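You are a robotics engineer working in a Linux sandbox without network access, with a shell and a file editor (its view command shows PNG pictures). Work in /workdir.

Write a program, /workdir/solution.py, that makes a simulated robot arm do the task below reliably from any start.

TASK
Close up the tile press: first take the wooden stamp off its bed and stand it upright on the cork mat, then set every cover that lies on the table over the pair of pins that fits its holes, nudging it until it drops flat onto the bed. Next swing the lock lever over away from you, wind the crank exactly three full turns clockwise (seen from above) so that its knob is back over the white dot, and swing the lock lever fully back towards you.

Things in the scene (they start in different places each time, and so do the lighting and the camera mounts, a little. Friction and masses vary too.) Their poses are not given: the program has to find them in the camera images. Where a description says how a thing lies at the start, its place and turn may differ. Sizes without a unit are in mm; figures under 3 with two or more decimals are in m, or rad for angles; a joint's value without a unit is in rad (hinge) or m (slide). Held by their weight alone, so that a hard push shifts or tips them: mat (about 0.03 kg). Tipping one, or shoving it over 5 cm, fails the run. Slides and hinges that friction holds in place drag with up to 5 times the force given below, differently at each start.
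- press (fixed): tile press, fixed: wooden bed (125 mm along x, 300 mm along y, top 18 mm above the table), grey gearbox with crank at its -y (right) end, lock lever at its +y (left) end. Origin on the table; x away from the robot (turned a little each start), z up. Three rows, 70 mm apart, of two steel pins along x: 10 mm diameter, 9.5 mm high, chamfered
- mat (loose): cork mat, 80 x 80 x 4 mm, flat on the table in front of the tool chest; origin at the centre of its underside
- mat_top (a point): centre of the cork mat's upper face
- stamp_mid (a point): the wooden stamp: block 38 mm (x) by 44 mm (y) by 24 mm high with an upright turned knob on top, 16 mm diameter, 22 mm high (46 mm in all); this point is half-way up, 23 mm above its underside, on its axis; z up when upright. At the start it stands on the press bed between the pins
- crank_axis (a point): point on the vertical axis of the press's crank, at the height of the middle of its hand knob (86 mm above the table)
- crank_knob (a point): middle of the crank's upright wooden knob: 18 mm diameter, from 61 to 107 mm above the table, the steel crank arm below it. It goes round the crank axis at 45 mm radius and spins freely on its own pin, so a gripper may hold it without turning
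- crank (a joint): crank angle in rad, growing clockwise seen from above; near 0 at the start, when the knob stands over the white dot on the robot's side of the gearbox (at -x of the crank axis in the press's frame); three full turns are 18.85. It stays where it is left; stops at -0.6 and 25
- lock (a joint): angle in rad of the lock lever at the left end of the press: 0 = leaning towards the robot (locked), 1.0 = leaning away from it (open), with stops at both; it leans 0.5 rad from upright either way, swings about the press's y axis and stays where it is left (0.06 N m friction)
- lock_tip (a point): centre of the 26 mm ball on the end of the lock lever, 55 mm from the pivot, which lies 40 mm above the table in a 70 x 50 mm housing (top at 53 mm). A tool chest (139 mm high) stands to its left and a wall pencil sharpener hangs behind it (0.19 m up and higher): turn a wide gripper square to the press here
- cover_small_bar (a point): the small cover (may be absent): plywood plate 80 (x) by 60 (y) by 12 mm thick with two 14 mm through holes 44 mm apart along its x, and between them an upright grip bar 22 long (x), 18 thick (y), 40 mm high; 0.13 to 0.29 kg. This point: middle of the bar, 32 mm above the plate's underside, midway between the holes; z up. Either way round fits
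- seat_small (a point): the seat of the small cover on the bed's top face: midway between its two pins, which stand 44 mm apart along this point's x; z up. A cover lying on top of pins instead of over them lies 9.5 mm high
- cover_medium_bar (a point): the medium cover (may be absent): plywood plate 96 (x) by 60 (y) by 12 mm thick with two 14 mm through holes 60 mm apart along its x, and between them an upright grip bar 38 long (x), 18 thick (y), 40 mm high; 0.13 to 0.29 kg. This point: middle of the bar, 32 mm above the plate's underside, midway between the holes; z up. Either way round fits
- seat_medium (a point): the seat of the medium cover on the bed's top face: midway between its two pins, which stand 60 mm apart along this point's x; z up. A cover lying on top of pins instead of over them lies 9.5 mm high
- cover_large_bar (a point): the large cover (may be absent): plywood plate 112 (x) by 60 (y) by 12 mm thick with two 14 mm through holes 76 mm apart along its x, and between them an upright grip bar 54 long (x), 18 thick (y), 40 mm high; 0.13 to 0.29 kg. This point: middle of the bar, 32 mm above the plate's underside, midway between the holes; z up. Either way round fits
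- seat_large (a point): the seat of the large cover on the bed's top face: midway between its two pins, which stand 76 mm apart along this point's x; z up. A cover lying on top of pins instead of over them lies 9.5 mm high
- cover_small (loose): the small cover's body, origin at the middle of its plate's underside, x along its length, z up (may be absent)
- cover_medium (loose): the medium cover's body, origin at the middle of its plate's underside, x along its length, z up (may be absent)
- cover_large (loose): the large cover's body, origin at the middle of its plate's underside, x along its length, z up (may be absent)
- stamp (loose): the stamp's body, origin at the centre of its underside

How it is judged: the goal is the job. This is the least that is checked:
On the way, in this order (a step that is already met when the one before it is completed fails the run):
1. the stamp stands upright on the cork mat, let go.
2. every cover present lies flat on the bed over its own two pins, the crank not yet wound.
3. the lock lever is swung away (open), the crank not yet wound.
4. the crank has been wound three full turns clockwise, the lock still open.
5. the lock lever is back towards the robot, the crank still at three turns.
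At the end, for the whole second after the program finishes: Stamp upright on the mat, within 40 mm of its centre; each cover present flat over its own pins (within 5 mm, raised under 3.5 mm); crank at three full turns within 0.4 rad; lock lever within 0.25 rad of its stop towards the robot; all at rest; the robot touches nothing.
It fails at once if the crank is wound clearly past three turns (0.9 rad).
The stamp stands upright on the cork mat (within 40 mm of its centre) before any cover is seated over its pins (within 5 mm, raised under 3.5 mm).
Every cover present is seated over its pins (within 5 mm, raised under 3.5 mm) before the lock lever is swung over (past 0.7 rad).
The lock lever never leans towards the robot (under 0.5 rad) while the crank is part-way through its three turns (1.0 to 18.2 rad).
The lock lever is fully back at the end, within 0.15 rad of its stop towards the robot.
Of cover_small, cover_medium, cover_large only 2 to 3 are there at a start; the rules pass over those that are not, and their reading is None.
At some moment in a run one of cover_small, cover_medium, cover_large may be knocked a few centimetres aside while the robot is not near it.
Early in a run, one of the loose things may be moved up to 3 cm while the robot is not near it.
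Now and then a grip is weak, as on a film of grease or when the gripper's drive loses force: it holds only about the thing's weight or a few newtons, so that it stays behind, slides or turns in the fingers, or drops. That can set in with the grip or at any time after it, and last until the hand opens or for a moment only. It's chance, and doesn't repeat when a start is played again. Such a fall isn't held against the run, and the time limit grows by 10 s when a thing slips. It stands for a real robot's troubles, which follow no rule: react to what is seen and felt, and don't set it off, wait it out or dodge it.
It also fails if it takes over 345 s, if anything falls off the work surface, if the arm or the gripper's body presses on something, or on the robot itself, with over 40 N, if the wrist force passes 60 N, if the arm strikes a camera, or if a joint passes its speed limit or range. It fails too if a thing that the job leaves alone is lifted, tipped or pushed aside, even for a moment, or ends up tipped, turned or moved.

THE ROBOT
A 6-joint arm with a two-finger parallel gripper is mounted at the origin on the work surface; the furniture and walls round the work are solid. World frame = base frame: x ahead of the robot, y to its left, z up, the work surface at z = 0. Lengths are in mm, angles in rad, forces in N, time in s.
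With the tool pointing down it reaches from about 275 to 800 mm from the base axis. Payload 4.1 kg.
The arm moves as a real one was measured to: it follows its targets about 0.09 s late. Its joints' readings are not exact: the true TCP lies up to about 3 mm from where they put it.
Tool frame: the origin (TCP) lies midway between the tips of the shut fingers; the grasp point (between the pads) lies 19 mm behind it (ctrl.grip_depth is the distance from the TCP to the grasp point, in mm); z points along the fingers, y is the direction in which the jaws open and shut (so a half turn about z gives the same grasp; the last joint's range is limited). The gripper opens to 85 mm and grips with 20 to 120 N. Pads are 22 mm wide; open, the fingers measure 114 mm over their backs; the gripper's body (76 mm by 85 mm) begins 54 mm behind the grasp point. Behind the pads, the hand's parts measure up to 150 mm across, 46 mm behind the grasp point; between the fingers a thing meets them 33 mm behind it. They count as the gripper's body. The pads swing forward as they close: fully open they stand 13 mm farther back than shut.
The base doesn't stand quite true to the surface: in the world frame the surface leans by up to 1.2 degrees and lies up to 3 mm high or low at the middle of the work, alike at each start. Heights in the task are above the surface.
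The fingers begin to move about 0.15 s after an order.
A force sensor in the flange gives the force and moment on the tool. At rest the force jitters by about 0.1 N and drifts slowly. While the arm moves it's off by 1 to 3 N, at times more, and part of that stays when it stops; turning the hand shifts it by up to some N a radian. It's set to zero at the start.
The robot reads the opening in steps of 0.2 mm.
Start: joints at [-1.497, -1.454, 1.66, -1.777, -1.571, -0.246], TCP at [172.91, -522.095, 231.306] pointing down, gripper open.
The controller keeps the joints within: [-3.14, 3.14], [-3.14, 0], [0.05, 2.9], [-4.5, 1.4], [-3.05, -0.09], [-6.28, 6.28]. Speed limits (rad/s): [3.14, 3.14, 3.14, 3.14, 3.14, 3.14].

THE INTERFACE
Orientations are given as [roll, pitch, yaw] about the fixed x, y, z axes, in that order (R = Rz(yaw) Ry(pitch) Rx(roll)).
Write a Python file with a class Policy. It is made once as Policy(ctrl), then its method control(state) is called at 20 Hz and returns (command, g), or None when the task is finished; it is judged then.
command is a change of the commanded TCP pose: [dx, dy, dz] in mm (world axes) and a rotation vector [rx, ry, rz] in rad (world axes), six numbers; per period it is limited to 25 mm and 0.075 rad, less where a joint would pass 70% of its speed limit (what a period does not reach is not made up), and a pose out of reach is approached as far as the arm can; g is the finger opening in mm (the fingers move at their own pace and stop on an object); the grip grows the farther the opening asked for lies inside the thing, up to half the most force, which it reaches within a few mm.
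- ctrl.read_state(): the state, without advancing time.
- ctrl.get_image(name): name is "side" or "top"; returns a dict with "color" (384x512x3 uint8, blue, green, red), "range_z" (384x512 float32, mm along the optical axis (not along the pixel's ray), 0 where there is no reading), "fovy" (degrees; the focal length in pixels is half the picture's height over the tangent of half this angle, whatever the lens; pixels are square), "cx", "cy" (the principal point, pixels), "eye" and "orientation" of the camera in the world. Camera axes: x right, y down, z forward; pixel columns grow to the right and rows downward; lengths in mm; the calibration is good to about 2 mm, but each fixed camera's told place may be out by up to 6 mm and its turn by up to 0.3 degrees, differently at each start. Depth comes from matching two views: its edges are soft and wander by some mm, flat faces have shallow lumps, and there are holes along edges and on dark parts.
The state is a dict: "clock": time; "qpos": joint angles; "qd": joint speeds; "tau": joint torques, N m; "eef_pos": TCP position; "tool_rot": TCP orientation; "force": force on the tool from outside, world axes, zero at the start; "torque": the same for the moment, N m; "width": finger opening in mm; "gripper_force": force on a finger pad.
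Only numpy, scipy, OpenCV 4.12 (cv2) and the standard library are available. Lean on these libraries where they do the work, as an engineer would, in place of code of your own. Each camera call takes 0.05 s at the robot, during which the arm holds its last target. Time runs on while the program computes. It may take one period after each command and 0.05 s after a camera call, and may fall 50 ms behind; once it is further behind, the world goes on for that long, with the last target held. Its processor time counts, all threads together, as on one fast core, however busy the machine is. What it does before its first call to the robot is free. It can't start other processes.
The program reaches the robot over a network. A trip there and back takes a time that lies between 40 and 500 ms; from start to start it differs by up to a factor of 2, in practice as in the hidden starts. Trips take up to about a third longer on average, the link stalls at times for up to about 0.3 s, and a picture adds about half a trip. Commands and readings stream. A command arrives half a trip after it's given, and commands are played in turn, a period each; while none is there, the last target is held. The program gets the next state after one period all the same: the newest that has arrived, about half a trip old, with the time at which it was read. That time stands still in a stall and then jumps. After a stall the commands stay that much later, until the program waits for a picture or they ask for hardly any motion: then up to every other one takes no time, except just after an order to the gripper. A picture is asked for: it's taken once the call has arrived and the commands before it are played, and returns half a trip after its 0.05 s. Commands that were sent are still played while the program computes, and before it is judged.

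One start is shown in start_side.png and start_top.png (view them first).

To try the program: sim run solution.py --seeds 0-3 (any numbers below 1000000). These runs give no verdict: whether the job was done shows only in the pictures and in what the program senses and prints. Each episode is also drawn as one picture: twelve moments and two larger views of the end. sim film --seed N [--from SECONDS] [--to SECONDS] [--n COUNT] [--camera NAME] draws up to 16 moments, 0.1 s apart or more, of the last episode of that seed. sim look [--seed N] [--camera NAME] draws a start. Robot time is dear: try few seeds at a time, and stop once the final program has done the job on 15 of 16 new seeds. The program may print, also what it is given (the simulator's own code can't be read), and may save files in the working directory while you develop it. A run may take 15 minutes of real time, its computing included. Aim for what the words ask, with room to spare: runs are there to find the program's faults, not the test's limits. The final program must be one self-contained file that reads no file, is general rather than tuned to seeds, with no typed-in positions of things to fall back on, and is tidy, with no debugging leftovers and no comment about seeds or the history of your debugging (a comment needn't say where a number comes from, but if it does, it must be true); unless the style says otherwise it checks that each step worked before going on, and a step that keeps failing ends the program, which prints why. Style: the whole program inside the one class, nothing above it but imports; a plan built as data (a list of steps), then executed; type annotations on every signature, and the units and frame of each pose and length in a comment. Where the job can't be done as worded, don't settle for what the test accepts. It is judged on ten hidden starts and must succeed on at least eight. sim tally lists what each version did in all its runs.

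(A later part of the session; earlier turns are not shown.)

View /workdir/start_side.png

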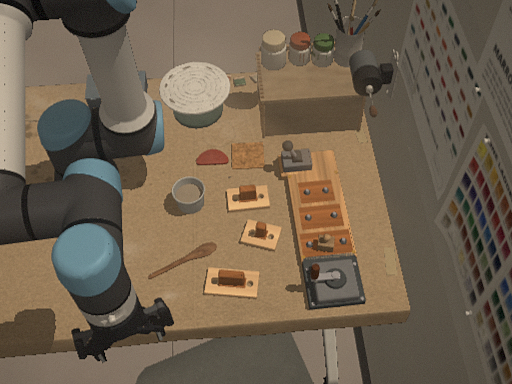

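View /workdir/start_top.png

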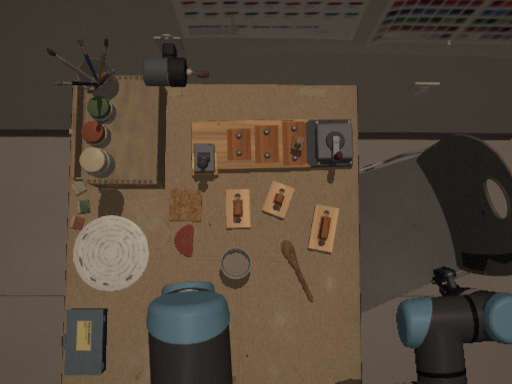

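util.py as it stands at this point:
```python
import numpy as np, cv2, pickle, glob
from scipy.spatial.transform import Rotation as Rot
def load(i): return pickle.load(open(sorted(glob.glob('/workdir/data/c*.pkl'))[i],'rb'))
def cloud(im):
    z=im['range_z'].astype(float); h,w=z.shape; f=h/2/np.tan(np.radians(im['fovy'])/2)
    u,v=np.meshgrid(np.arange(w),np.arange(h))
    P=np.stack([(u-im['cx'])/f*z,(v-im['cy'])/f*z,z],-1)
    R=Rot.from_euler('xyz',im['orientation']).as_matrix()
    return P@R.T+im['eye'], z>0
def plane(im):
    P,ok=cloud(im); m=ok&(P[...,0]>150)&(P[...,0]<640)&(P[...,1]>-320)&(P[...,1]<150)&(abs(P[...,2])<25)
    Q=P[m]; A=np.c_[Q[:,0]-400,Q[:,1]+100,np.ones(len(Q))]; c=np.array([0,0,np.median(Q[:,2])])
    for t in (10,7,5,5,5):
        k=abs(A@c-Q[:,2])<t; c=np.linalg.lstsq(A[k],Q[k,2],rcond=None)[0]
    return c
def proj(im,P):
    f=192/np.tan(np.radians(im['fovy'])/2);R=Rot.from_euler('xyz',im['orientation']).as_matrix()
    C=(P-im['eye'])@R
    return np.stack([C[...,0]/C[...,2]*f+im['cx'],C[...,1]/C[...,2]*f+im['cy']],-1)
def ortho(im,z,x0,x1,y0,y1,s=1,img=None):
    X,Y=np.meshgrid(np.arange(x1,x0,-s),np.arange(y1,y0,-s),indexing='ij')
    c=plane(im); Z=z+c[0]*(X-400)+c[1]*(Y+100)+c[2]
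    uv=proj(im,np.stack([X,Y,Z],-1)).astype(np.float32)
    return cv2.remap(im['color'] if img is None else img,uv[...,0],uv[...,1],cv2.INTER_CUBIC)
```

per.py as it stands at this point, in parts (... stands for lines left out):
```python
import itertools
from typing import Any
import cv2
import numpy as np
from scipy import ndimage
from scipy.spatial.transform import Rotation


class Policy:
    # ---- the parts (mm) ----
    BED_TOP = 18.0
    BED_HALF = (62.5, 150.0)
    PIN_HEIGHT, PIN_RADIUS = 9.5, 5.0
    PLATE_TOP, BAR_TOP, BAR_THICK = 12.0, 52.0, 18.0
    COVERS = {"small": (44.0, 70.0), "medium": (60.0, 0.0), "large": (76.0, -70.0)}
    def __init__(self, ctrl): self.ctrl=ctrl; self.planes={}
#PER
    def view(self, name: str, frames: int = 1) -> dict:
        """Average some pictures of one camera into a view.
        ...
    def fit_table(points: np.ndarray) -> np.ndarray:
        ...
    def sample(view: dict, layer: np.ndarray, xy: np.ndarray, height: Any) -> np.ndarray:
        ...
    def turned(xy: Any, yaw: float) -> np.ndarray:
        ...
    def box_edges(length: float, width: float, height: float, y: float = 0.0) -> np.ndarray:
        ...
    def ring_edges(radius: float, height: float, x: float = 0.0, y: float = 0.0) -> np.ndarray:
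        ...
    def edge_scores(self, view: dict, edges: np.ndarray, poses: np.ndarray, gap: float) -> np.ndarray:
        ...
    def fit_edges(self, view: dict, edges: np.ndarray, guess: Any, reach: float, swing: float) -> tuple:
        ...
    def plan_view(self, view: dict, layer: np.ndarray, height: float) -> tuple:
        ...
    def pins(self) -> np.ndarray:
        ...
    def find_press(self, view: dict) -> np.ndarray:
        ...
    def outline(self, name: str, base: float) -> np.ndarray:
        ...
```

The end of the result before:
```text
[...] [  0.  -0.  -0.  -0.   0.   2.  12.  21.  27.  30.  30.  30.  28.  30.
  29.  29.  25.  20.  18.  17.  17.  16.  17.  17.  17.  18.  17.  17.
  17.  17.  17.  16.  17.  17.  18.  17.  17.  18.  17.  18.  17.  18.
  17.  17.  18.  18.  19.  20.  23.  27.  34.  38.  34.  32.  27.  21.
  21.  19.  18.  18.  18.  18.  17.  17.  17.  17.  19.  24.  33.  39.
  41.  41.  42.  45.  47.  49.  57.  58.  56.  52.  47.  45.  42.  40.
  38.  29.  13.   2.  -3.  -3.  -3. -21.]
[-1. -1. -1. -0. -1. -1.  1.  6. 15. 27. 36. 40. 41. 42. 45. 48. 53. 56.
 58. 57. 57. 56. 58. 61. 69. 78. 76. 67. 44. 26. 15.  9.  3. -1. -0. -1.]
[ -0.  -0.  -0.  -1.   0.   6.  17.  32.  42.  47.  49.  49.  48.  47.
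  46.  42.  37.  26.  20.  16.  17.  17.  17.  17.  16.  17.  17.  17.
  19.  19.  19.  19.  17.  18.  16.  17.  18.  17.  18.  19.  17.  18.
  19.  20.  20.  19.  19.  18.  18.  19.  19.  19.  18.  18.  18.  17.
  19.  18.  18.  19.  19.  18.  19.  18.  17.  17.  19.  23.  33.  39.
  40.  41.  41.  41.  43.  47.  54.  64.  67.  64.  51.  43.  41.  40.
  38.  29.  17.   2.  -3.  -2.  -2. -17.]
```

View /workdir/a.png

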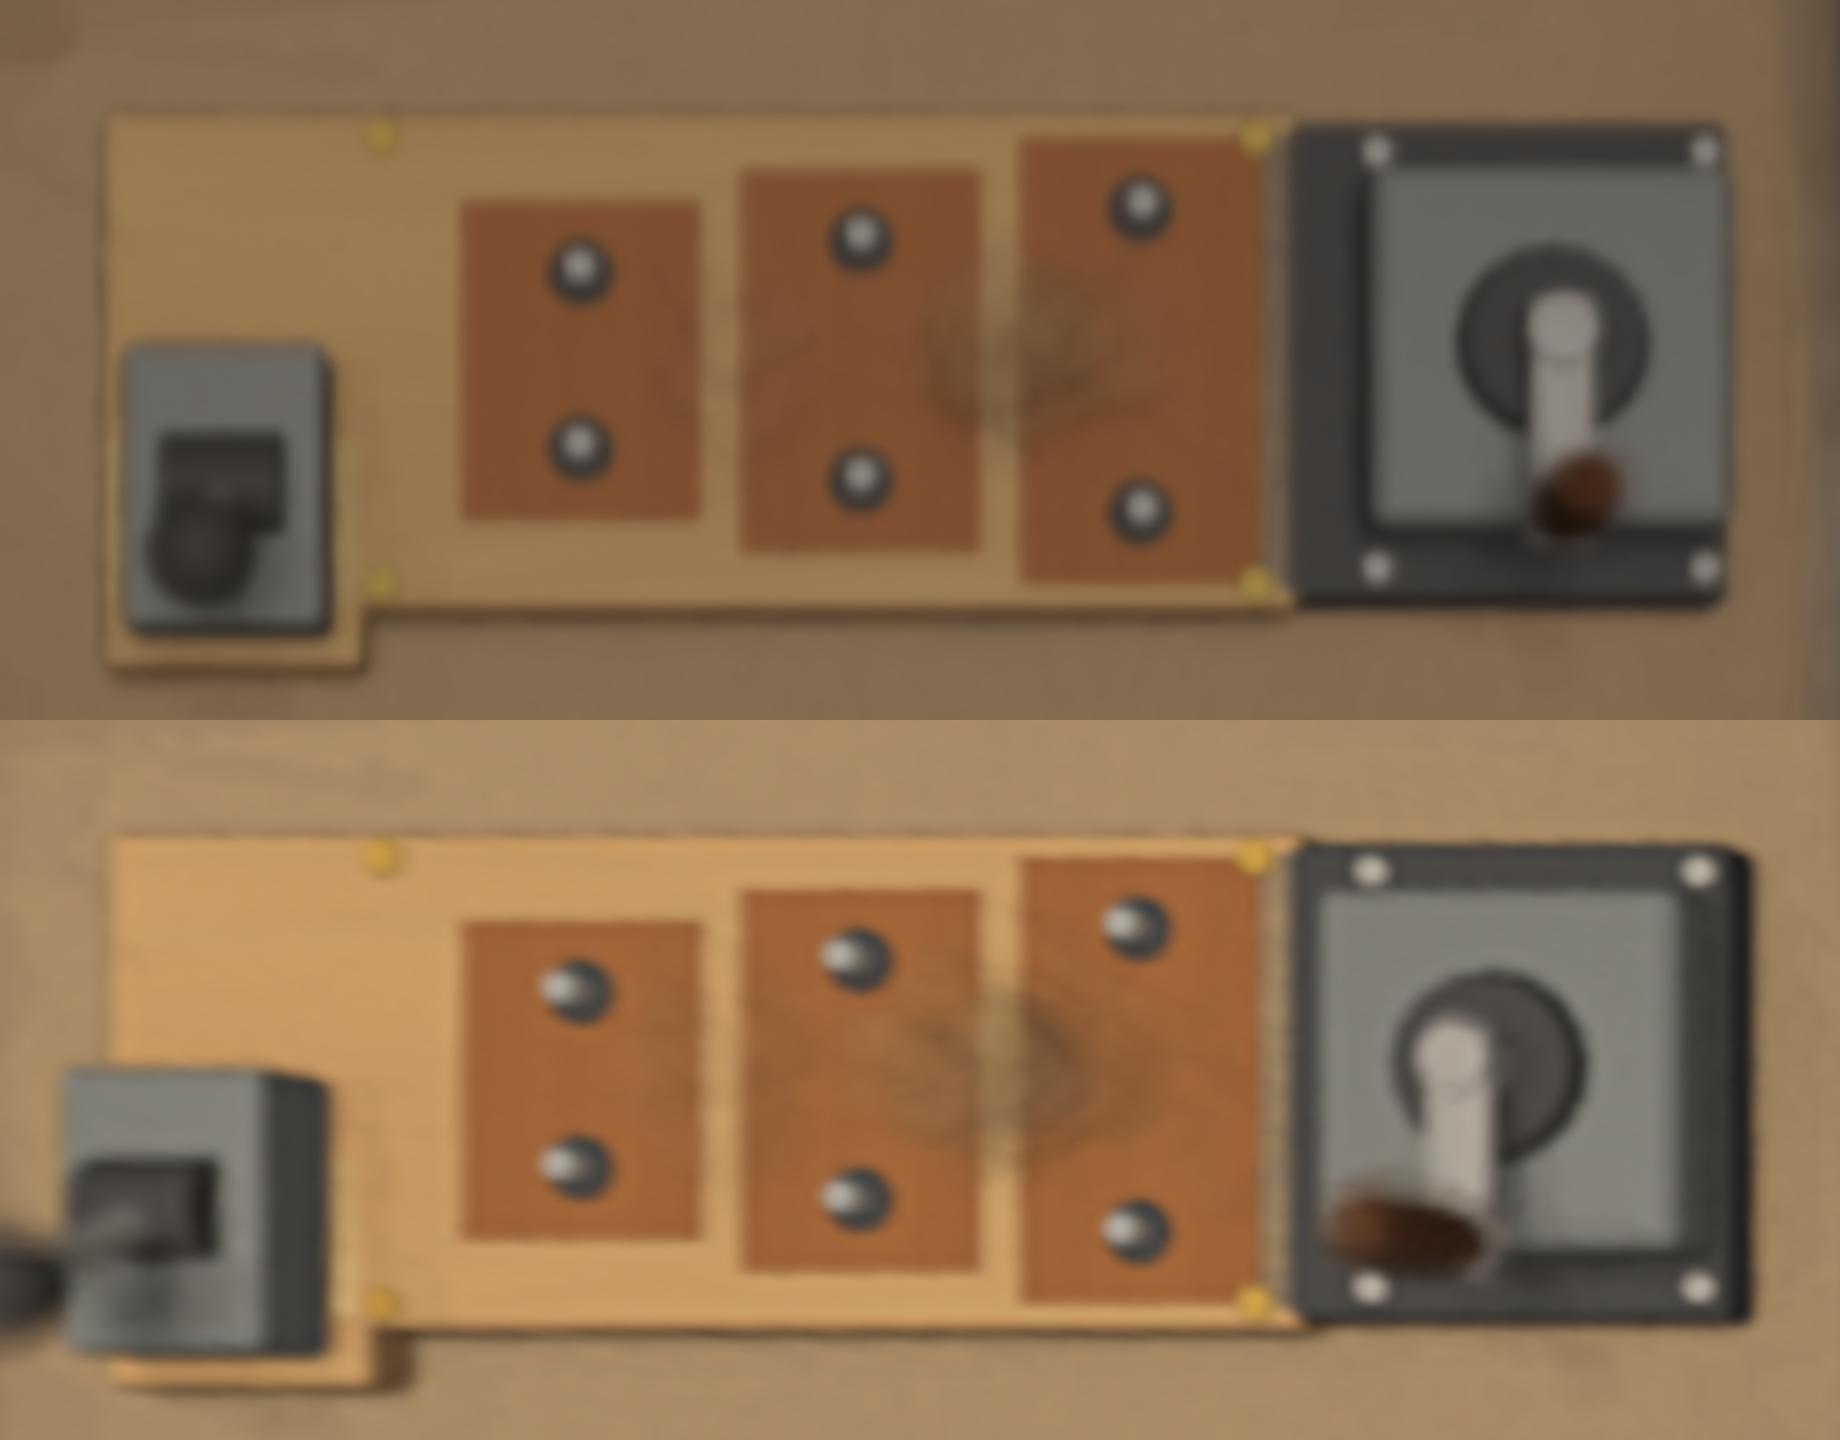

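```bash
cd /workdir; python3 - <<'E'
s=open('per.py').read()
s=s.replace("    BED_HALF = (62.5, 150.0)\n","    BED = (62.5, -110.0, 190.0)\n    CRANK_AXIS = np.array([0.0, -170.0])\n    LOCK_PIVOT = np.array([-35.0, 155.0, 40.0])\n")
s=s.replace("#END",'''
    def on_press(self, xy: np.ndarray) -> np.ndarray:
        """Points as seen (mm) in the press frame."""
        return self.turned(xy - self.press[:2], -self.press[2])

    def standing_blobs(self, view: dict) -> list:
        """(centre mm as seen, top mm above the table) of each small thing that stands up from table or bed."""
        height = np.nan_to_num(view["height"])
        x, y = np.moveaxis(self.on_press(view["xy"]), -1, 0)
        fixed = (np.abs(x) < 70) & (y < -115) & (y > -235) | (np.abs(x + 35) < 47) & (y > 118)
        work = (x > -330) & (x < 130) & (y > -270) & (y < 200) & ~fixed
        rise = height - self.BED_TOP * ((np.abs(x) < self.BED[0] + 5) & (y > self.BED[1] - 10))
        labels, count = ndimage.label(work & (cv2.GaussianBlur(rise, (0, 0), 1) > 25))
        blobs = []
        for label in range(1, count + 1):
            inside = labels == label
            if 20 < inside.sum() < 420:
                top = np.percentile(height[inside], 92)
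                if top < 100:
                    blobs.append((view["xy"][inside & (height > top - 10)].mean(0), top))
        return blobs

    def find_mat(self, view: dict) -> np.ndarray:
        """Pose of the mat (x, y mm as seen, yaw rad): a flat, speckled square, redder than the table."""
        bright = view["tone"][..., 0]
        grain = np.abs(bright - cv2.medianBlur(bright, 5)) / (bright + 0.2)
        flat = np.nan_to_num(view["height"], nan=99) < 12
        speckle, grid = self.plan_view(view, np.float32(np.minimum(grain, 0.06) * flat), 4)
        red, _ = self.plan_view(view, np.clip(view["tone"][..., 1] / (bright + 0.2), 0, 0.25) * flat, 4)
        x, y = np.moveaxis(self.on_press(grid), -1, 0)
        score = cv2.blur(speckle, (32, 32)) * cv2.blur(red, (32, 32)) * (x < -self.BED[0] - 35)
        guess = grid.reshape(-1, 2)[score.argmax()]
        self.dbg=(score,grid)
        return self.fit_edges(view, self.box_edges(80, 80, 4), (*guess, 0), 15, np.pi / 4)
#END''')
open('per.py','w').write(s)
E
cat > t2.py <<'E'
from util import *
import time,sys
from per import Policy
np.set_printoptions(suppress=True,precision=1)
class C:
    def __init__(s,d): s.d=d; s.k=0
    def get_image(s,n): s.k+=1; return s.d[n+str(s.k%2)]
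T=[]
for i in range(20):
    d=load(i);p=Policy(C(d));  v=p.view('top',2); s=p.view('side',2)
    a=p.press=p.find_press(v); b=p.find_press(s)
    G=np.stack(np.meshgrid(np.arange(660,230,-1.1),np.arange(130,-400,-1.1),indexing='ij'),-1)
    im=p.sample(v,d['top0']['color'],G,12)
    def draw(e,q,c):
        for x,y in q[:2]+p.turned(e.reshape(-1,5)[:,:2],q[2]): cv2.circle(im,(round((130-y)/1.1),round((660-x)/1.1)),0,c,-1)
    t=time.process_time()
    m,sc=p.find_mat(v); draw(p.box_edges(80,80,4),m,(255,255,0)); S,g=p.dbg
    print(i,'mat',m,p.on_press(m[:2]),round(sc,2),'ratio',round(S[np.linalg.norm(g-m[:2],axis=2)>70].max()/S.max(),2))
    for c,top in p.standing_blobs(v):
        x,y=p.on_press(c); base=18*(abs(x)<62)
        r={n:p.fit_edges(v,p.outline(n,base),(*c,0),6,np.pi/2) for n in('stamp','small','medium','large')}
        n=max(r,key=lambda n:r[n][1]); q=r[n][0]; draw(p.outline(n,base),q,(0,255,0))
        q2,_=p.fit_edges(s,p.outline(n,base),(*(b[:2]+p.turned(p.on_press(q[:2]),b[2])),q[2]),6,.1)
        print('    ',n,np.array([x,y]),round(top),[round(r[k][1],2) for k in r],'blob',p.turned(c-q[:2],-q[2]),'side',p.turned(p.turned(q2[:2]-b[:2],-b[2])-p.on_press(q[:2]),a[2]-q[2]),round(np.degrees(q2[2]-q[2]),1), 'knob',round(np.hypot(x+45,y+170)))
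    T.append(im)
print(time.process_time()-t)
cv2.imwrite('a.png',np.vstack([np.hstack(T[k:k+5]) for k in (0,5,10,15)]))
E
OMP_NUM_THREADS=1 python3 t2.py
```

View /workdir/a.png

```text
0 mat [394.4  41.7  -0.1] [-163.5  166.9] 0.63 ratio 0.39
     stamp [ 11.6 -36.1] 56 [0.47, 0.38, 0.4, 0.4] blob [1.7 6.3] side [ 4.3 -0.7] -3.6 knob 145
     large [-192.6  -66. ] 51 [0.41, 0.41, 0.5, 0.56] blob [-0.5  1.1] side [ 1.  -2.7] 0.0 knob 181
     medium [-210.3 -198.9] 51 [0.49, 0.5, 0.56, 0.46] blob [-1.3 -0.3] side [1.3 2.6] 0.5 knob 168
1 mat [390.   35.2  -0. ] [-165.4  156.8] 0.6 ratio 0.33
     stamp [ 17.6 -47.1] 57 [0.46, 0.38, 0.37, 0.37] blob [-0.1  7.4] side [-9.5  1.2] -7.8 knob 138
     medium [-142.    25.8] 47 [0.48, 0.44, 0.5, 0.41] blob [0.3 0.8] side [ 1.1 -2.2] 0.0 knob 218
     large [-159.9  -96.4] 51 [0.42, 0.36, 0.43, 0.48] blob [-1.9 -1.1] side [ 1.6 -1.4] 0.0 knob 136
     small [-217.4 -198.1] 44 [0.4, 0.46, 0.36, 0.29] blob [ 2.6 -0.6] side [1.2 0.1] 0.7 knob 175
2 mat [392.6   1.9   0. ] [-151.3  163.3] 0.65 ratio 0.34
     stamp [ -3.4 -41. ] 55 [0.45, 0.4, 0.41, 0.42] blob [ 2.2 -6.2] side [-5.2 -1. ] -3.6 knob 136
     medium [-130.5  -85.2] 48 [0.51, 0.46, 0.54, 0.43] blob [0.7 0.3] side [-0.4 -0.3] 0.0 knob 120
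     small [-140.9   36. ] 47 [0.42, 0.52, 0.42, 0.35] blob [ 4.4 -3.1] side [-0.  -0.5] 0.5 knob 227
     small [-316.1  116.2] 40 [0.25, 0.26, 0.25, 0.25] blob [ 1.2 -3.9] side [-4.8  0.8] 0.0 knob 394
3 mat [396.1 -72.8   0. ] [-149.5   60.5] 0.63 ratio 0.36
     large [  6.1 -73.2] 53 [0.46, 0.56, 0.57, 0.63] blob [ 7.7 -3.8] side [-0.1 -7.5] 0.0 knob 109
     small [-144.5  -76.6] 47 [0.37, 0.46, 0.37, 0.32] blob [ 6.2 -0.3] side [0.6 0.4] 0.0 knob 136
     large [-227.9 -160. ] 49 [0.37, 0.39, 0.42, 0.48] blob [-3.5  0.2] side [-1.1  2.1] -0.4 knob 183
4 mat [443.1  16.2   0. ] [-169.5  143.1] 0.45 ratio 0.72
     large [ -0.8 -47.6] 55 [0.45, 0.41, 0.43, 0.47] blob [-2.2  4.9] side [ 4.2 -5.4] 1.5 knob 130
     small [-132.6 -104.8] 48 [0.49, 0.59, 0.46, 0.36] blob [-0.2  2. ] side [-0.1  0.7] 0.0 knob 109
     medium [-199.8   -4.6] 48 [0.61, 0.6, 0.73, 0.6] blob [-0.8  3. ] side [ 1.3 -0.8] -0.5 knob 227
     large [-228.  -197.7] 52 [0.66, 0.52, 0.67, 0.79] blob [2.6 5.6] side [1.1 1.3] 0.0 knob 185
5 mat [397.3 -66.7   0.1] [-160.    65.1] 0.54 ratio 0.35
     large [  9.8 -59. ] 58 [0.47, 0.58, 0.59, 0.65] blob [10.7 10.6] side [-0.6 -6.8] -0.4 knob 124
     small [-167.9  -52.6] 46 [0.44, 0.47, 0.38, 0.31] blob [1.  2.6] side [ 0.5 -0.1] -1.2 knob 170
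     stamp [-242.4 -179.9] 49 [0.43, 0.37, 0.42, 0.35] blob [-2.6 -3. ] side [-6.4  0.5] -2.1 knob 198
     stamp [-316.3   62.7] 37 [0.26, 0.23, 0.26, 0.24] blob [-3.5  7.3] side [ -4.  -10.7] -11.5 knob 357
6 mat [393.   39.2  -0. ] [-168.1  167.4] 0.57 ratio 0.37
     medium [  6.  -33.6] 56 [0.41, 0.4, 0.46, 0.44] blob [8.6 1.9] side [ 4.3 -2.3] 10.9 knob 146
     large [-173.6   40.6] 47 [0.52, 0.63, 0.65, 0.74] blob [5.2 1.3] side [-1. -1.] 0.5 knob 247
     small [-177.6  -73.3] 46 [0.58, 0.74, 0.59, 0.48] blob [ 0.8 -3.6] side [ 1.2 -1.4] 0.5 knob 164
     medium [-201.4 -188.5] 51 [0.62, 0.62, 0.76, 0.61] blob [-1.1  0.4] side [-1.6 -1. ] 0.6 knob 157
7 mat [410.2  -3.5   0.1] [-147.8  153. ] 0.58 ratio 0.35
     stamp [  4.9 -31. ] 53 [0.46, 0.38, 0.4, 0.41] blob [ 5.7 -6.2] side [ 5.2 -0.1] -3.6 knob 148
     stamp [-143.6   54.7] 51 [0.55, 0.45, 0.53, 0.44] blob [-6.1 -0.5] side [-2.2 -0.1] -5.7 knob 245
     small [-247.6 -159.4] 47 [0.47, 0.52, 0.41, 0.35] blob [ 2.  -0.7] side [-0.5 -0.6] 0.5 knob 203
8 mat [391.3  12.8  -0. ] [-164.7  144.9] 0.57 ratio 0.38
     stamp [  0.5 -28.1] 55 [0.49, 0.38, 0.39, 0.41] blob [-1.5 -6.3] side [ 2.  -5.2] -1.0 knob 149
     medium [-160.  -165.9] 51 [0.47, 0.46, 0.53, 0.43] blob [0.3 1.8] side [ 0.3 -0.4] 0.0 knob 115
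     large [-181.2   25.3] 50 [0.43, 0.37, 0.45, 0.51] blob [-0.2 -1.2] side [-0.1 -0.4] 0.5 knob 238
     small [-171.1  -66.7] 48 [0.42, 0.5, 0.43, 0.34] blob [3.  1.7] side [ 0.2 -0.4] 0.0 knob 163
     stamp [-320.4   29.9] 40 [0.31, 0.27, 0.27, 0.25] blob [ 0.2 -6.9] side [ 0.6 -6.7] 1.1 knob 340
9 mat [402.2  29.5  -0.1] [-184.6  177.7] 0.55 ratio 0.31
     stamp [  0.4 -39.1] 55 [0.45, 0.36, 0.39, 0.38] blob [ 2.4 -5.6] side [ 4.2 -4. ] -12.4 knob 139
     medium [-170.5   51.7] 50 [0.49, 0.45, 0.5, 0.41] blob [0.7 2.7] side [-0.4  1.1] 0.0 knob 255
     large [-200.   -60.4] 52 [0.39, 0.39, 0.48, 0.55] blob [-2.3  0.2] side [0.8 0.2] 0.0 knob 190
     small [-180.8 -171.6] 48 [0.48, 0.56, 0.44, 0.35] blob [-1.2  4.7] side [-1.1  0.8] 0.0 knob 136
10 mat [393.1 -32.8  -0.1] [-174.   129.9] 0.46 ratio 0.58
     stamp [ 129.2 -263.6] 91 [0.16, 0.15, 0.16, 0.15] blob [-1.3 -7.1] side [1.2 2.3] 13.6 knob 198
     stamp [12.9 30.6] 55 [0.49, 0.43, 0.47, 0.46] blob [-1.2  6. ] side [ 9.3 -0.1] -16.6 knob 209
     small [-213.6  -15.5] 48 [0.56, 0.64, 0.53, 0.44] blob [-1.6  5.3] side [ 0.4 -0.1] 0.0 knob 229
     medium [-266.9 -149.5] 48 [0.55, 0.52, 0.61, 0.51] blob [0.2 2.4] side [0.  1.3] -0.5 knob 223
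11 mat [408.5  29.6  -0.1] [-150.3  188.8] 0.55 ratio 0.45
     stamp [-6.1 33.2] 54 [0.48, 0.42, 0.4, 0.39] blob [3.4 5.1] side [ 9.  -2.2] -3.6 knob 207
     large [-157.4 -115.2] 48 [0.53, 0.51, 0.62, 0.72] blob [-1.7  2.4] side [0.3 0.1] 0.5 knob 125
     small [-142.   -21.5] 45 [0.53, 0.67, 0.54, 0.46] blob [ 1.1 -0.3] side [ 0.8 -0.4] 0.5 knob 177
     medium [-187.8   73.2] 47 [0.57, 0.56, 0.67, 0.56] blob [-0.8 -1.4] side [ 0.8 -0.5] 0.5 knob 282
12 mat [399.5  46.8   0. ] [-158.2  174. ] 0.63 ratio 0.33
     stamp [ -2. -49.] 58 [0.44, 0.35, 0.37, 0.41] blob [-1.3 -4. ] side [-9.  -5.2] -5.7 knob 128
     small [-150.8   39.7] 43 [0.4, 0.48, 0.39, 0.32] blob [-1.9  2.6] side [0.3 1.5] 0.0 knob 235
     large [-163.8  -75.4] 51 [0.52, 0.43, 0.55, 0.62] blob [0.1 0.7] side [1.6 0.5] 0.0 knob 152
     medium [-152.9 -190.2] 50 [0.53, 0.54, 0.63, 0.52] blob [ 0.  -0.3] side [0.5 1.6] 0.5 knob 110
     stamp [-312.9   94.3] 37 [0.28, 0.26, 0.27, 0.26] blob [-9.6 -6.1] side [8. 0.] 4.6 knob 376
13 mat [439.7  37.8   0.1] [-178.5  171.5] 0.58 ratio 0.33
     medium [ 6.7 -5.4] 55 [0.51, 0.53, 0.61, 0.51] blob [ 8.9 -5.3] side [ 0.6 -7.5] -0.5 knob 173
     medium [-189.1   42.4] 49 [0.44, 0.43, 0.52, 0.42] blob [-4.5  3.8] side [-1.1 -0.4] 0.0 knob 257
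     small [-209.7  -75.4] 45 [0.43, 0.5, 0.4, 0.32] blob [-1.6  1.1] side [0.  1.5] 0.0 knob 190
     large [-225.4 -199. ] 48 [0.45, 0.45, 0.49, 0.57] blob [-0.9  3.1] side [1.8 0.6] 0.0 knob 183
     stamp [-328.3  107.9] 38 [0.32, 0.29, 0.31, 0.3] blob [ 6.4 -7.4] side [3.  8.5] -3.6 knob 397
14 mat [397.1  40.3  -0.1] [-145.8  200.9] 0.62 ratio 0.32
     stamp [-5.8 31.4] 55 [0.43, 0.38, 0.38, 0.39] blob [-1.3  9. ] side [4.8 1. ] -1.0 knob 205
     large [-179.4 -108.6] 49 [0.41, 0.36, 0.44, 0.51] blob [-1.3  1.7] side [-0.8 -0.7] -0.4 knob 148
     small [-172.4   40.4] 48 [0.43, 0.46, 0.38, 0.32] blob [3.1 0.7] side [0.8 0.3] 0.5 knob 246
15 mat [392.5  35.7   0.1] [-151.8  176.3] 0.54 ratio 0.34
     large [ -3.1 -56. ] 53 [0.46, 0.4, 0.5, 0.53] blob [-1.9 10.8] side [ 2.  -9.9] 4.1 knob 121
     large [-139.8 -142.5] 50 [0.44, 0.42, 0.49, 0.57] blob [ 0.7 -2.9] side [0.  0.9] 0.4 knob 99
     stamp [-164.1    4.2] 48 [0.52, 0.41, 0.48, 0.41] blob [-3.2 -0.1] side [-9.1 -0. ] -5.7 knob 211
16 mat [387.7  32.2   0.1] [-152.8  188.5] 0.59 ratio 0.32
     stamp [  4. -38.] 59 [0.46, 0.4, 0.42, 0.43] blob [ 4.6 -0.5] side [ 3.  -1.7] -3.6 knob 141
     medium [-128.6  -12.5] 49 [0.49, 0.44, 0.52, 0.42] blob [1.5 0.1] side [ 0.8 -0.1] 0.6 knob 178
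     large [-227.2 -159. ] 50 [0.45, 0.49, 0.52, 0.59] blob [3.  2.3] side [0.3 0.2] 0.0 knob 183
     small [-313.   142.2] 38 [0.29, 0.32, 0.32, 0.32] blob [-3.4 -3.9] side [ 0.9 -9.2] 0.8 knob 411
17 mat [404.2  20.9   0. ] [-155.1  174.5] 0.57 ratio 0.32
     stamp [ -3.8 -43.4] 55 [0.41, 0.38, 0.39, 0.39] blob [ 3.4 -5. ] side [ 5.4 -6.8] -12.6 knob 133
     small [-148.4    8.4] 46 [0.35, 0.44, 0.35, 0.29] blob [-0.8  1.7] side [-0.8  0.7] 0.0 knob 206
     medium [-183.3 -131.6] 49 [0.5, 0.44, 0.5, 0.42] blob [ 3.1 -0.3] side [-0.3  1.5] 0.5 knob 144
18 mat [395.5 -25.2   0.1] [-152.4  111.5] 0.61 ratio 0.39
     stamp [-15.6 -97.3] 58 [0.46, 0.39, 0.4, 0.41] blob [-1.8  1.8] side [0.6 4.1] 12.6 knob 78
     medium [-162.4  -60.4] 51 [0.49, 0.49, 0.58, 0.48] blob [3.1 0.5] side [ 0.3 -0.9] 0.0 knob 161
     small [-229.8 -172.5] 48 [0.43, 0.55, 0.41, 0.34] blob [2.4 3.4] side [0.2 0.3] 0.0 knob 185
19 mat [406.2  -4.5  -0. ] [-152.8  131.9] 0.53 ratio 0.31
     large [  0.4 -59.1] 56 [0.52, 0.48, 0.58, 0.66] blob [ 2.3 10.3] side [ 1.1 -8.1] 0.5 knob 120
     large [-160.5  -43.5] 50 [0.43, 0.41, 0.49, 0.56] blob [-2.2  2.8] side [0.4 0.1] 0.5 knob 171
     small [-186.6 -185.9] 48 [0.45, 0.55, 0.43, 0.39] blob [ 0.5 -0.2] side [-0.1  0.9] 0.0 knob 142
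0.40174759199999954
```

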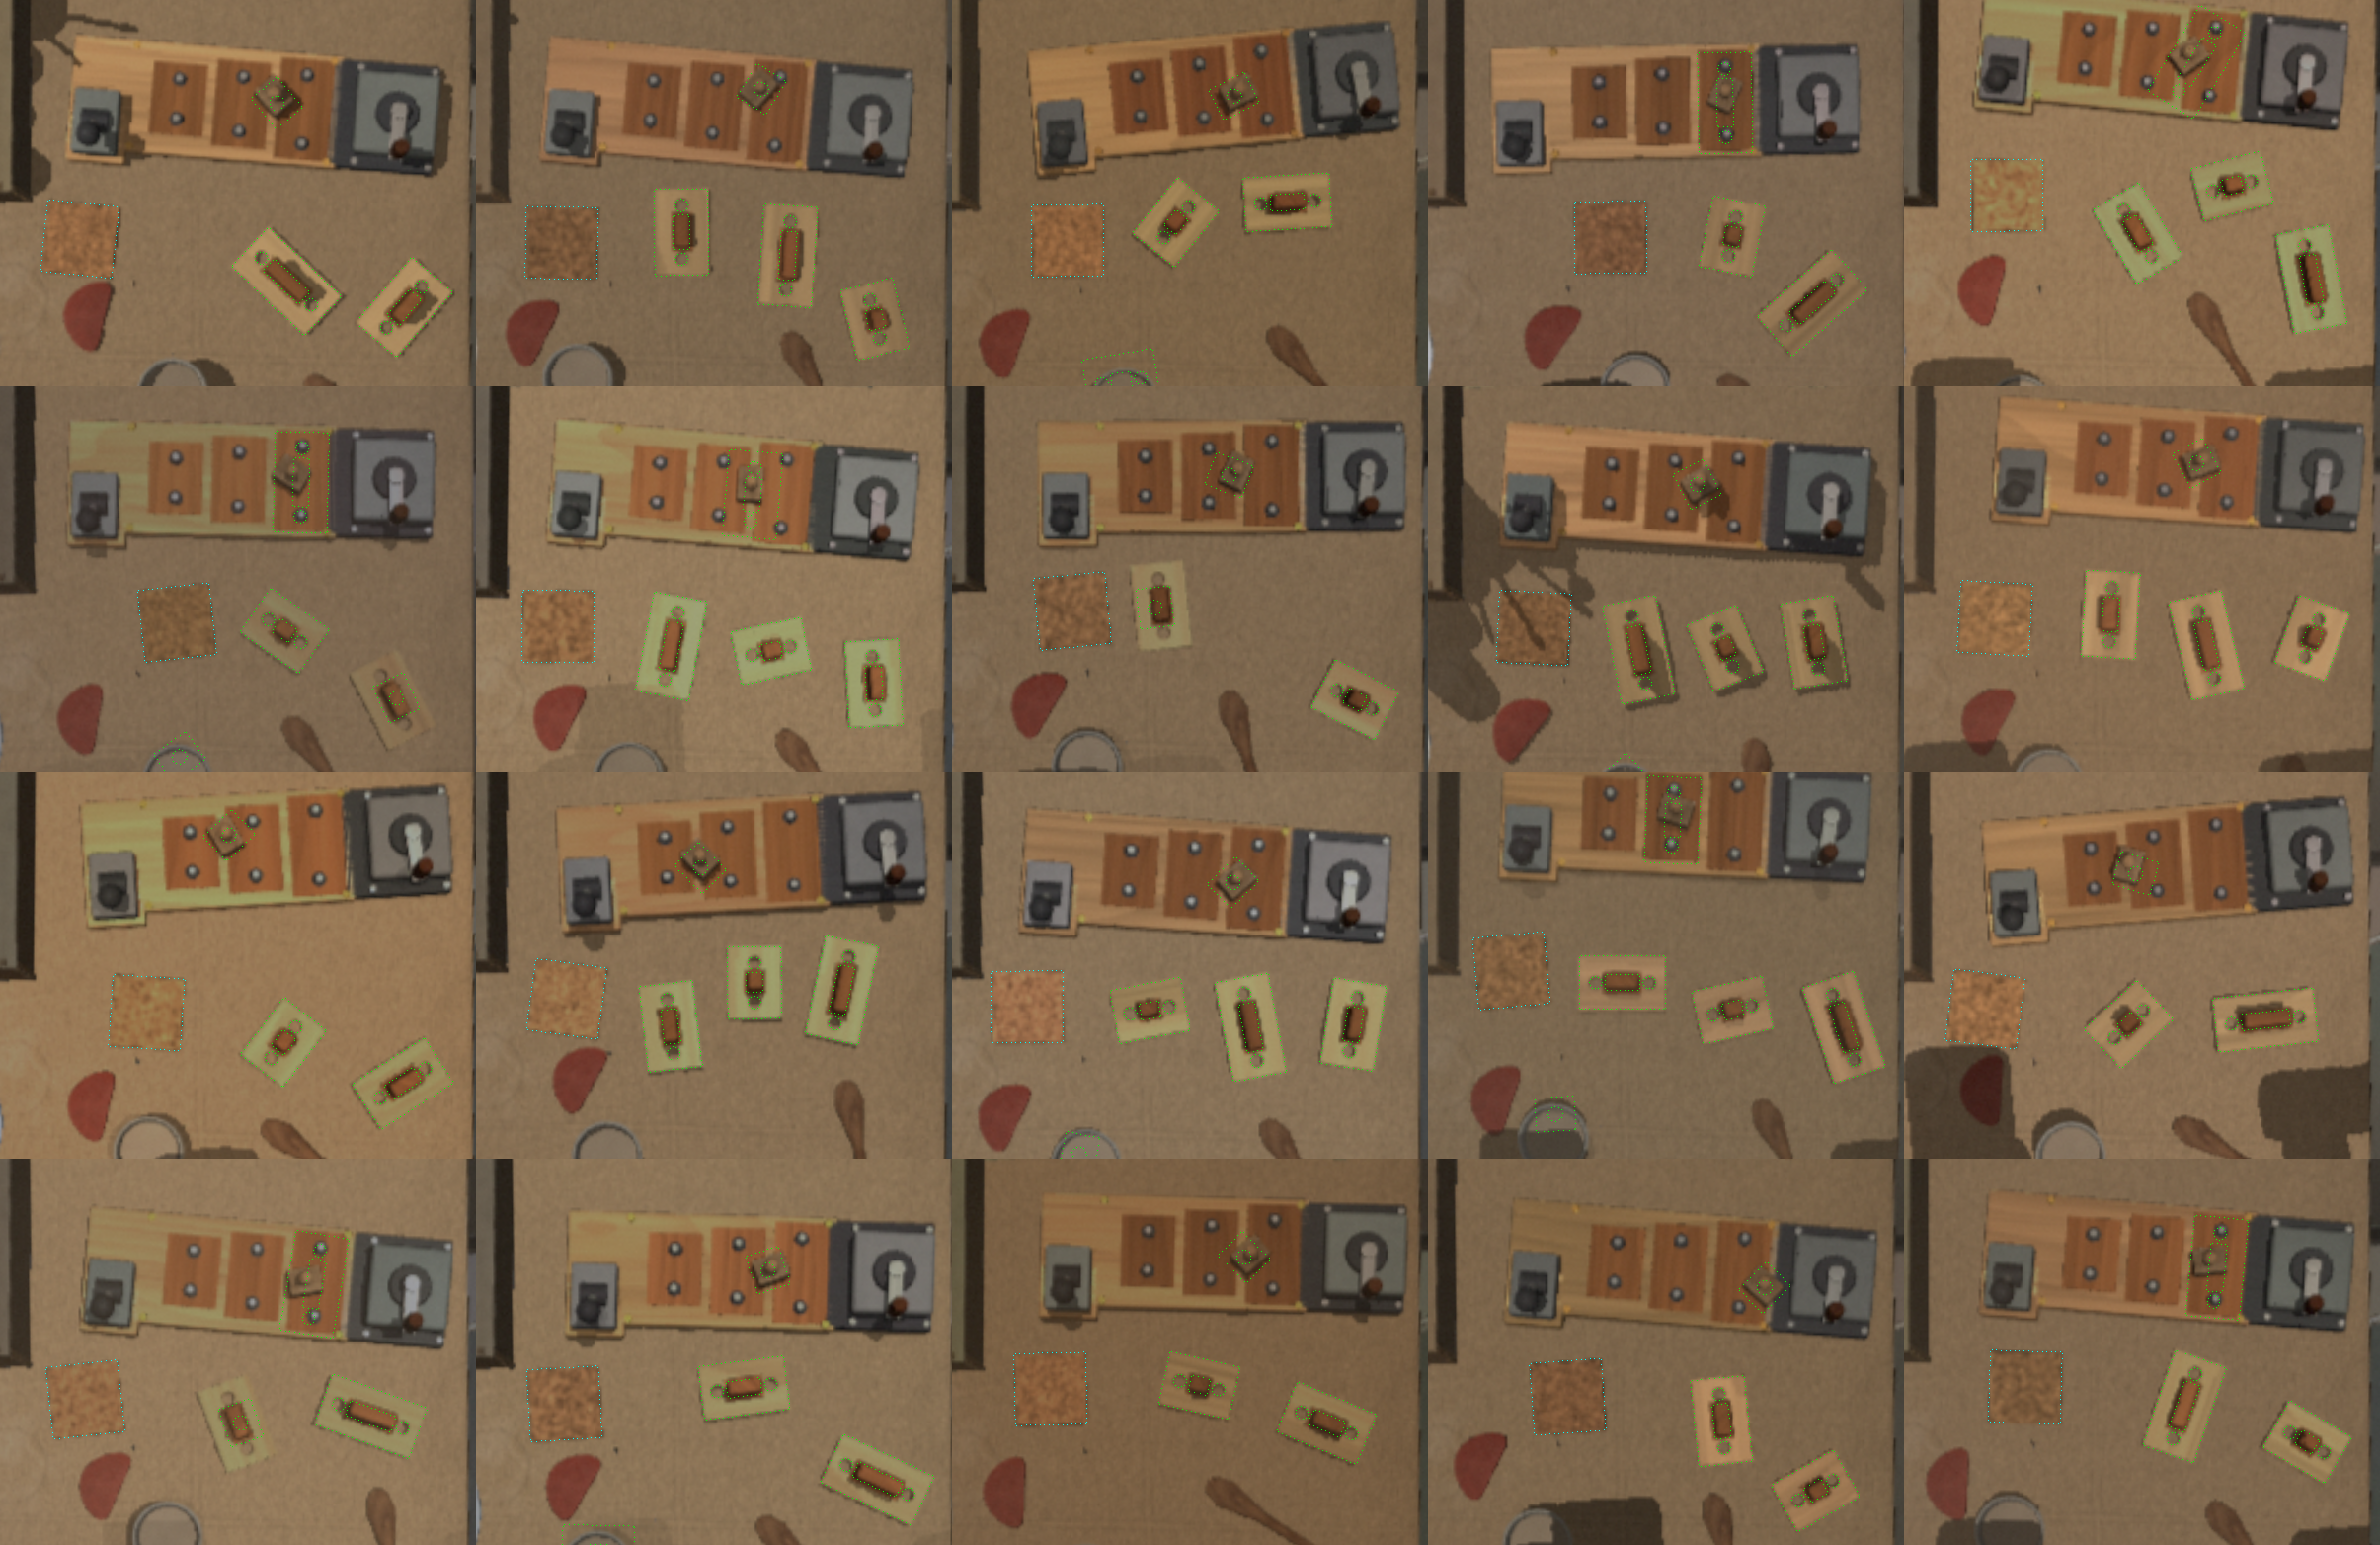

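```bash
cd /workdir; cat > t3.py <<'E'
from util import *
from per import Policy
np.set_printoptions(suppress=True,precision=2)
class C:
    def __init__(s,d): s.d=d; s.k=0
    def get_image(s,n): s.k+=1; return s.d[n+str(s.k%2)]
T=[]
for i in range(20):
    d=load(i);p=Policy(C(d));  v=p.view('top',2); s=p.view('side',2)
    a=p.press=p.find_press(v); b=p.find_press(s); o=[]
    for c,top in p.standing_blobs(v):
        x,y=p.on_press(c)
        G=np.stack(np.meshgrid(np.arange(-6,7,2),np.arange(-6,7,2)),-1)+c
        t=p.sample(v,v['tone'],G,top).mean((0,1)); o.append((round(x),round(float(t[1]/t[0]),2)))
        if abs(x)<62:
            G=np.stack(np.meshgrid(np.arange(40,-40,-.4),np.arange(40,-40,-.4),indexing='ij'),-1)
            ims=[p.sample(w,d[n]['color'],q[:2]+p.turned(G+(x,y),q[2]),42) for w,n,q in((v,'top0',a),(s,'side0',b))]
            T.append(np.vstack(ims))
            sc={}
            for L,W in((26,32),(28,34),(30,36),(32,38),(34,40),(38,44)):
                e=np.vstack([p.box_edges(L,W,42),p.ring_edges(8,61)]); r=p.fit_edges(v,e,(*c,0),6,np.pi/2); sc[L]=round(r[1],2)
    print(i,o,sc)
cv2.imwrite('a.png',cv2.convertScaleAbs(np.vstack([np.hstack(T[k:k+10]) for k in (0,10)]),alpha=1.4))
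E
python3 t3.py
```

View /workdir/a.png

```text
0 [(12, 0.21), (-193, 0.82), (-210, 0.81)] {26: 0.46, 28: 0.52, 30: 0.51, 32: 0.49, 34: 0.48, 38: 0.47}
1 [(18, 0.2), (-142, 0.88), (-160, 0.89), (-217, 0.89)] {26: 0.47, 28: 0.49, 30: 0.51, 32: 0.54, 34: 0.53, 38: 0.46}
2 [(-3, 0.2), (-131, 0.98), (-141, 0.92), (-316, -0.19)] {26: 0.46, 28: 0.54, 30: 0.55, 32: 0.54, 34: 0.51, 38: 0.45}
3 [(6, 0.2), (-145, 0.68), (-228, 0.79)] {26: 0.47, 28: 0.51, 30: 0.51, 32: 0.5, 34: 0.48, 38: 0.46}
4 [(-1, 0.18), (-133, 0.7), (-200, 0.87), (-228, 0.9)] {26: 0.49, 28: 0.52, 30: 0.52, 32: 0.56, 34: 0.55, 38: 0.45}
5 [(10, 0.25), (-168, 0.69), (-242, 0.67), (-316, -0.16)] {26: 0.45, 28: 0.48, 30: 0.49, 32: 0.52, 34: 0.5, 38: 0.47}
6 [(6, 0.19), (-174, 0.83), (-178, 0.86), (-201, 0.87)] {26: 0.5, 28: 0.52, 30: 0.51, 32: 0.5, 34: 0.46, 38: 0.41}
7 [(5, 0.22), (-144, 0.92), (-248, 0.9)] {26: 0.49, 28: 0.53, 30: 0.53, 32: 0.52, 34: 0.49, 38: 0.46}
8 [(1, 0.22), (-160, 0.85), (-181, 0.86), (-171, 0.84), (-320, -0.17)] {26: 0.47, 28: 0.5, 30: 0.51, 32: 0.52, 34: 0.47, 38: 0.49}
9 [(0, 0.22), (-170, 0.8), (-200, 0.8), (-181, 0.83)] {26: 0.46, 28: 0.51, 30: 0.54, 32: 0.54, 34: 0.52, 38: 0.45}
10 [(129, -0.31), (13, 0.18), (-214, 0.8), (-267, 0.87)] {26: 0.46, 28: 0.52, 30: 0.52, 32: 0.55, 34: 0.53, 38: 0.49}
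11 [(-6, 0.21), (-157, 0.89), (-142, 0.86), (-188, 0.87)] {26: 0.48, 28: 0.52, 30: 0.54, 32: 0.54, 34: 0.53, 38: 0.48}
12 [(-2, 0.22), (-151, 0.88), (-164, 0.92), (-153, 0.91), (-313, -0.16)] {26: 0.47, 28: 0.54, 30: 0.54, 32: 0.54, 34: 0.51, 38: 0.44}
13 [(7, 0.22), (-189, 0.79), (-210, 0.79), (-225, 0.78), (-328, -0.23)] {26: 0.46, 28: 0.51, 30: 0.52, 32: 0.53, 34: 0.49, 38: 0.51}
14 [(-6, 0.2), (-179, 0.84), (-172, 0.82)] {26: 0.47, 28: 0.52, 30: 0.51, 32: 0.52, 34: 0.5, 38: 0.43}
15 [(-3, 0.18), (-140, 0.63), (-164, 0.75)] {26: 0.46, 28: 0.5, 30: 0.51, 32: 0.51, 34: 0.5, 38: 0.46}
16 [(4, 0.21), (-129, 0.92), (-227, 0.94), (-313, -0.17)] {26: 0.49, 28: 0.55, 30: 0.54, 32: 0.56, 34: 0.55, 38: 0.46}
17 [(-4, 0.22), (-148, 0.68), (-183, 0.65)] {26: 0.43, 28: 0.48, 30: 0.46, 32: 0.47, 34: 0.48, 38: 0.41}
18 [(-16, 0.21), (-162, 0.85), (-230, 0.84)] {26: 0.47, 28: 0.52, 30: 0.54, 32: 0.54, 34: 0.49, 38: 0.46}
19 [(0, 0.22), (-161, 0.86), (-187, 0.87)] {26: 0.5, 28: 0.54, 30: 0.56, 32: 0.59, 34: 0.56, 38: 0.52}
```

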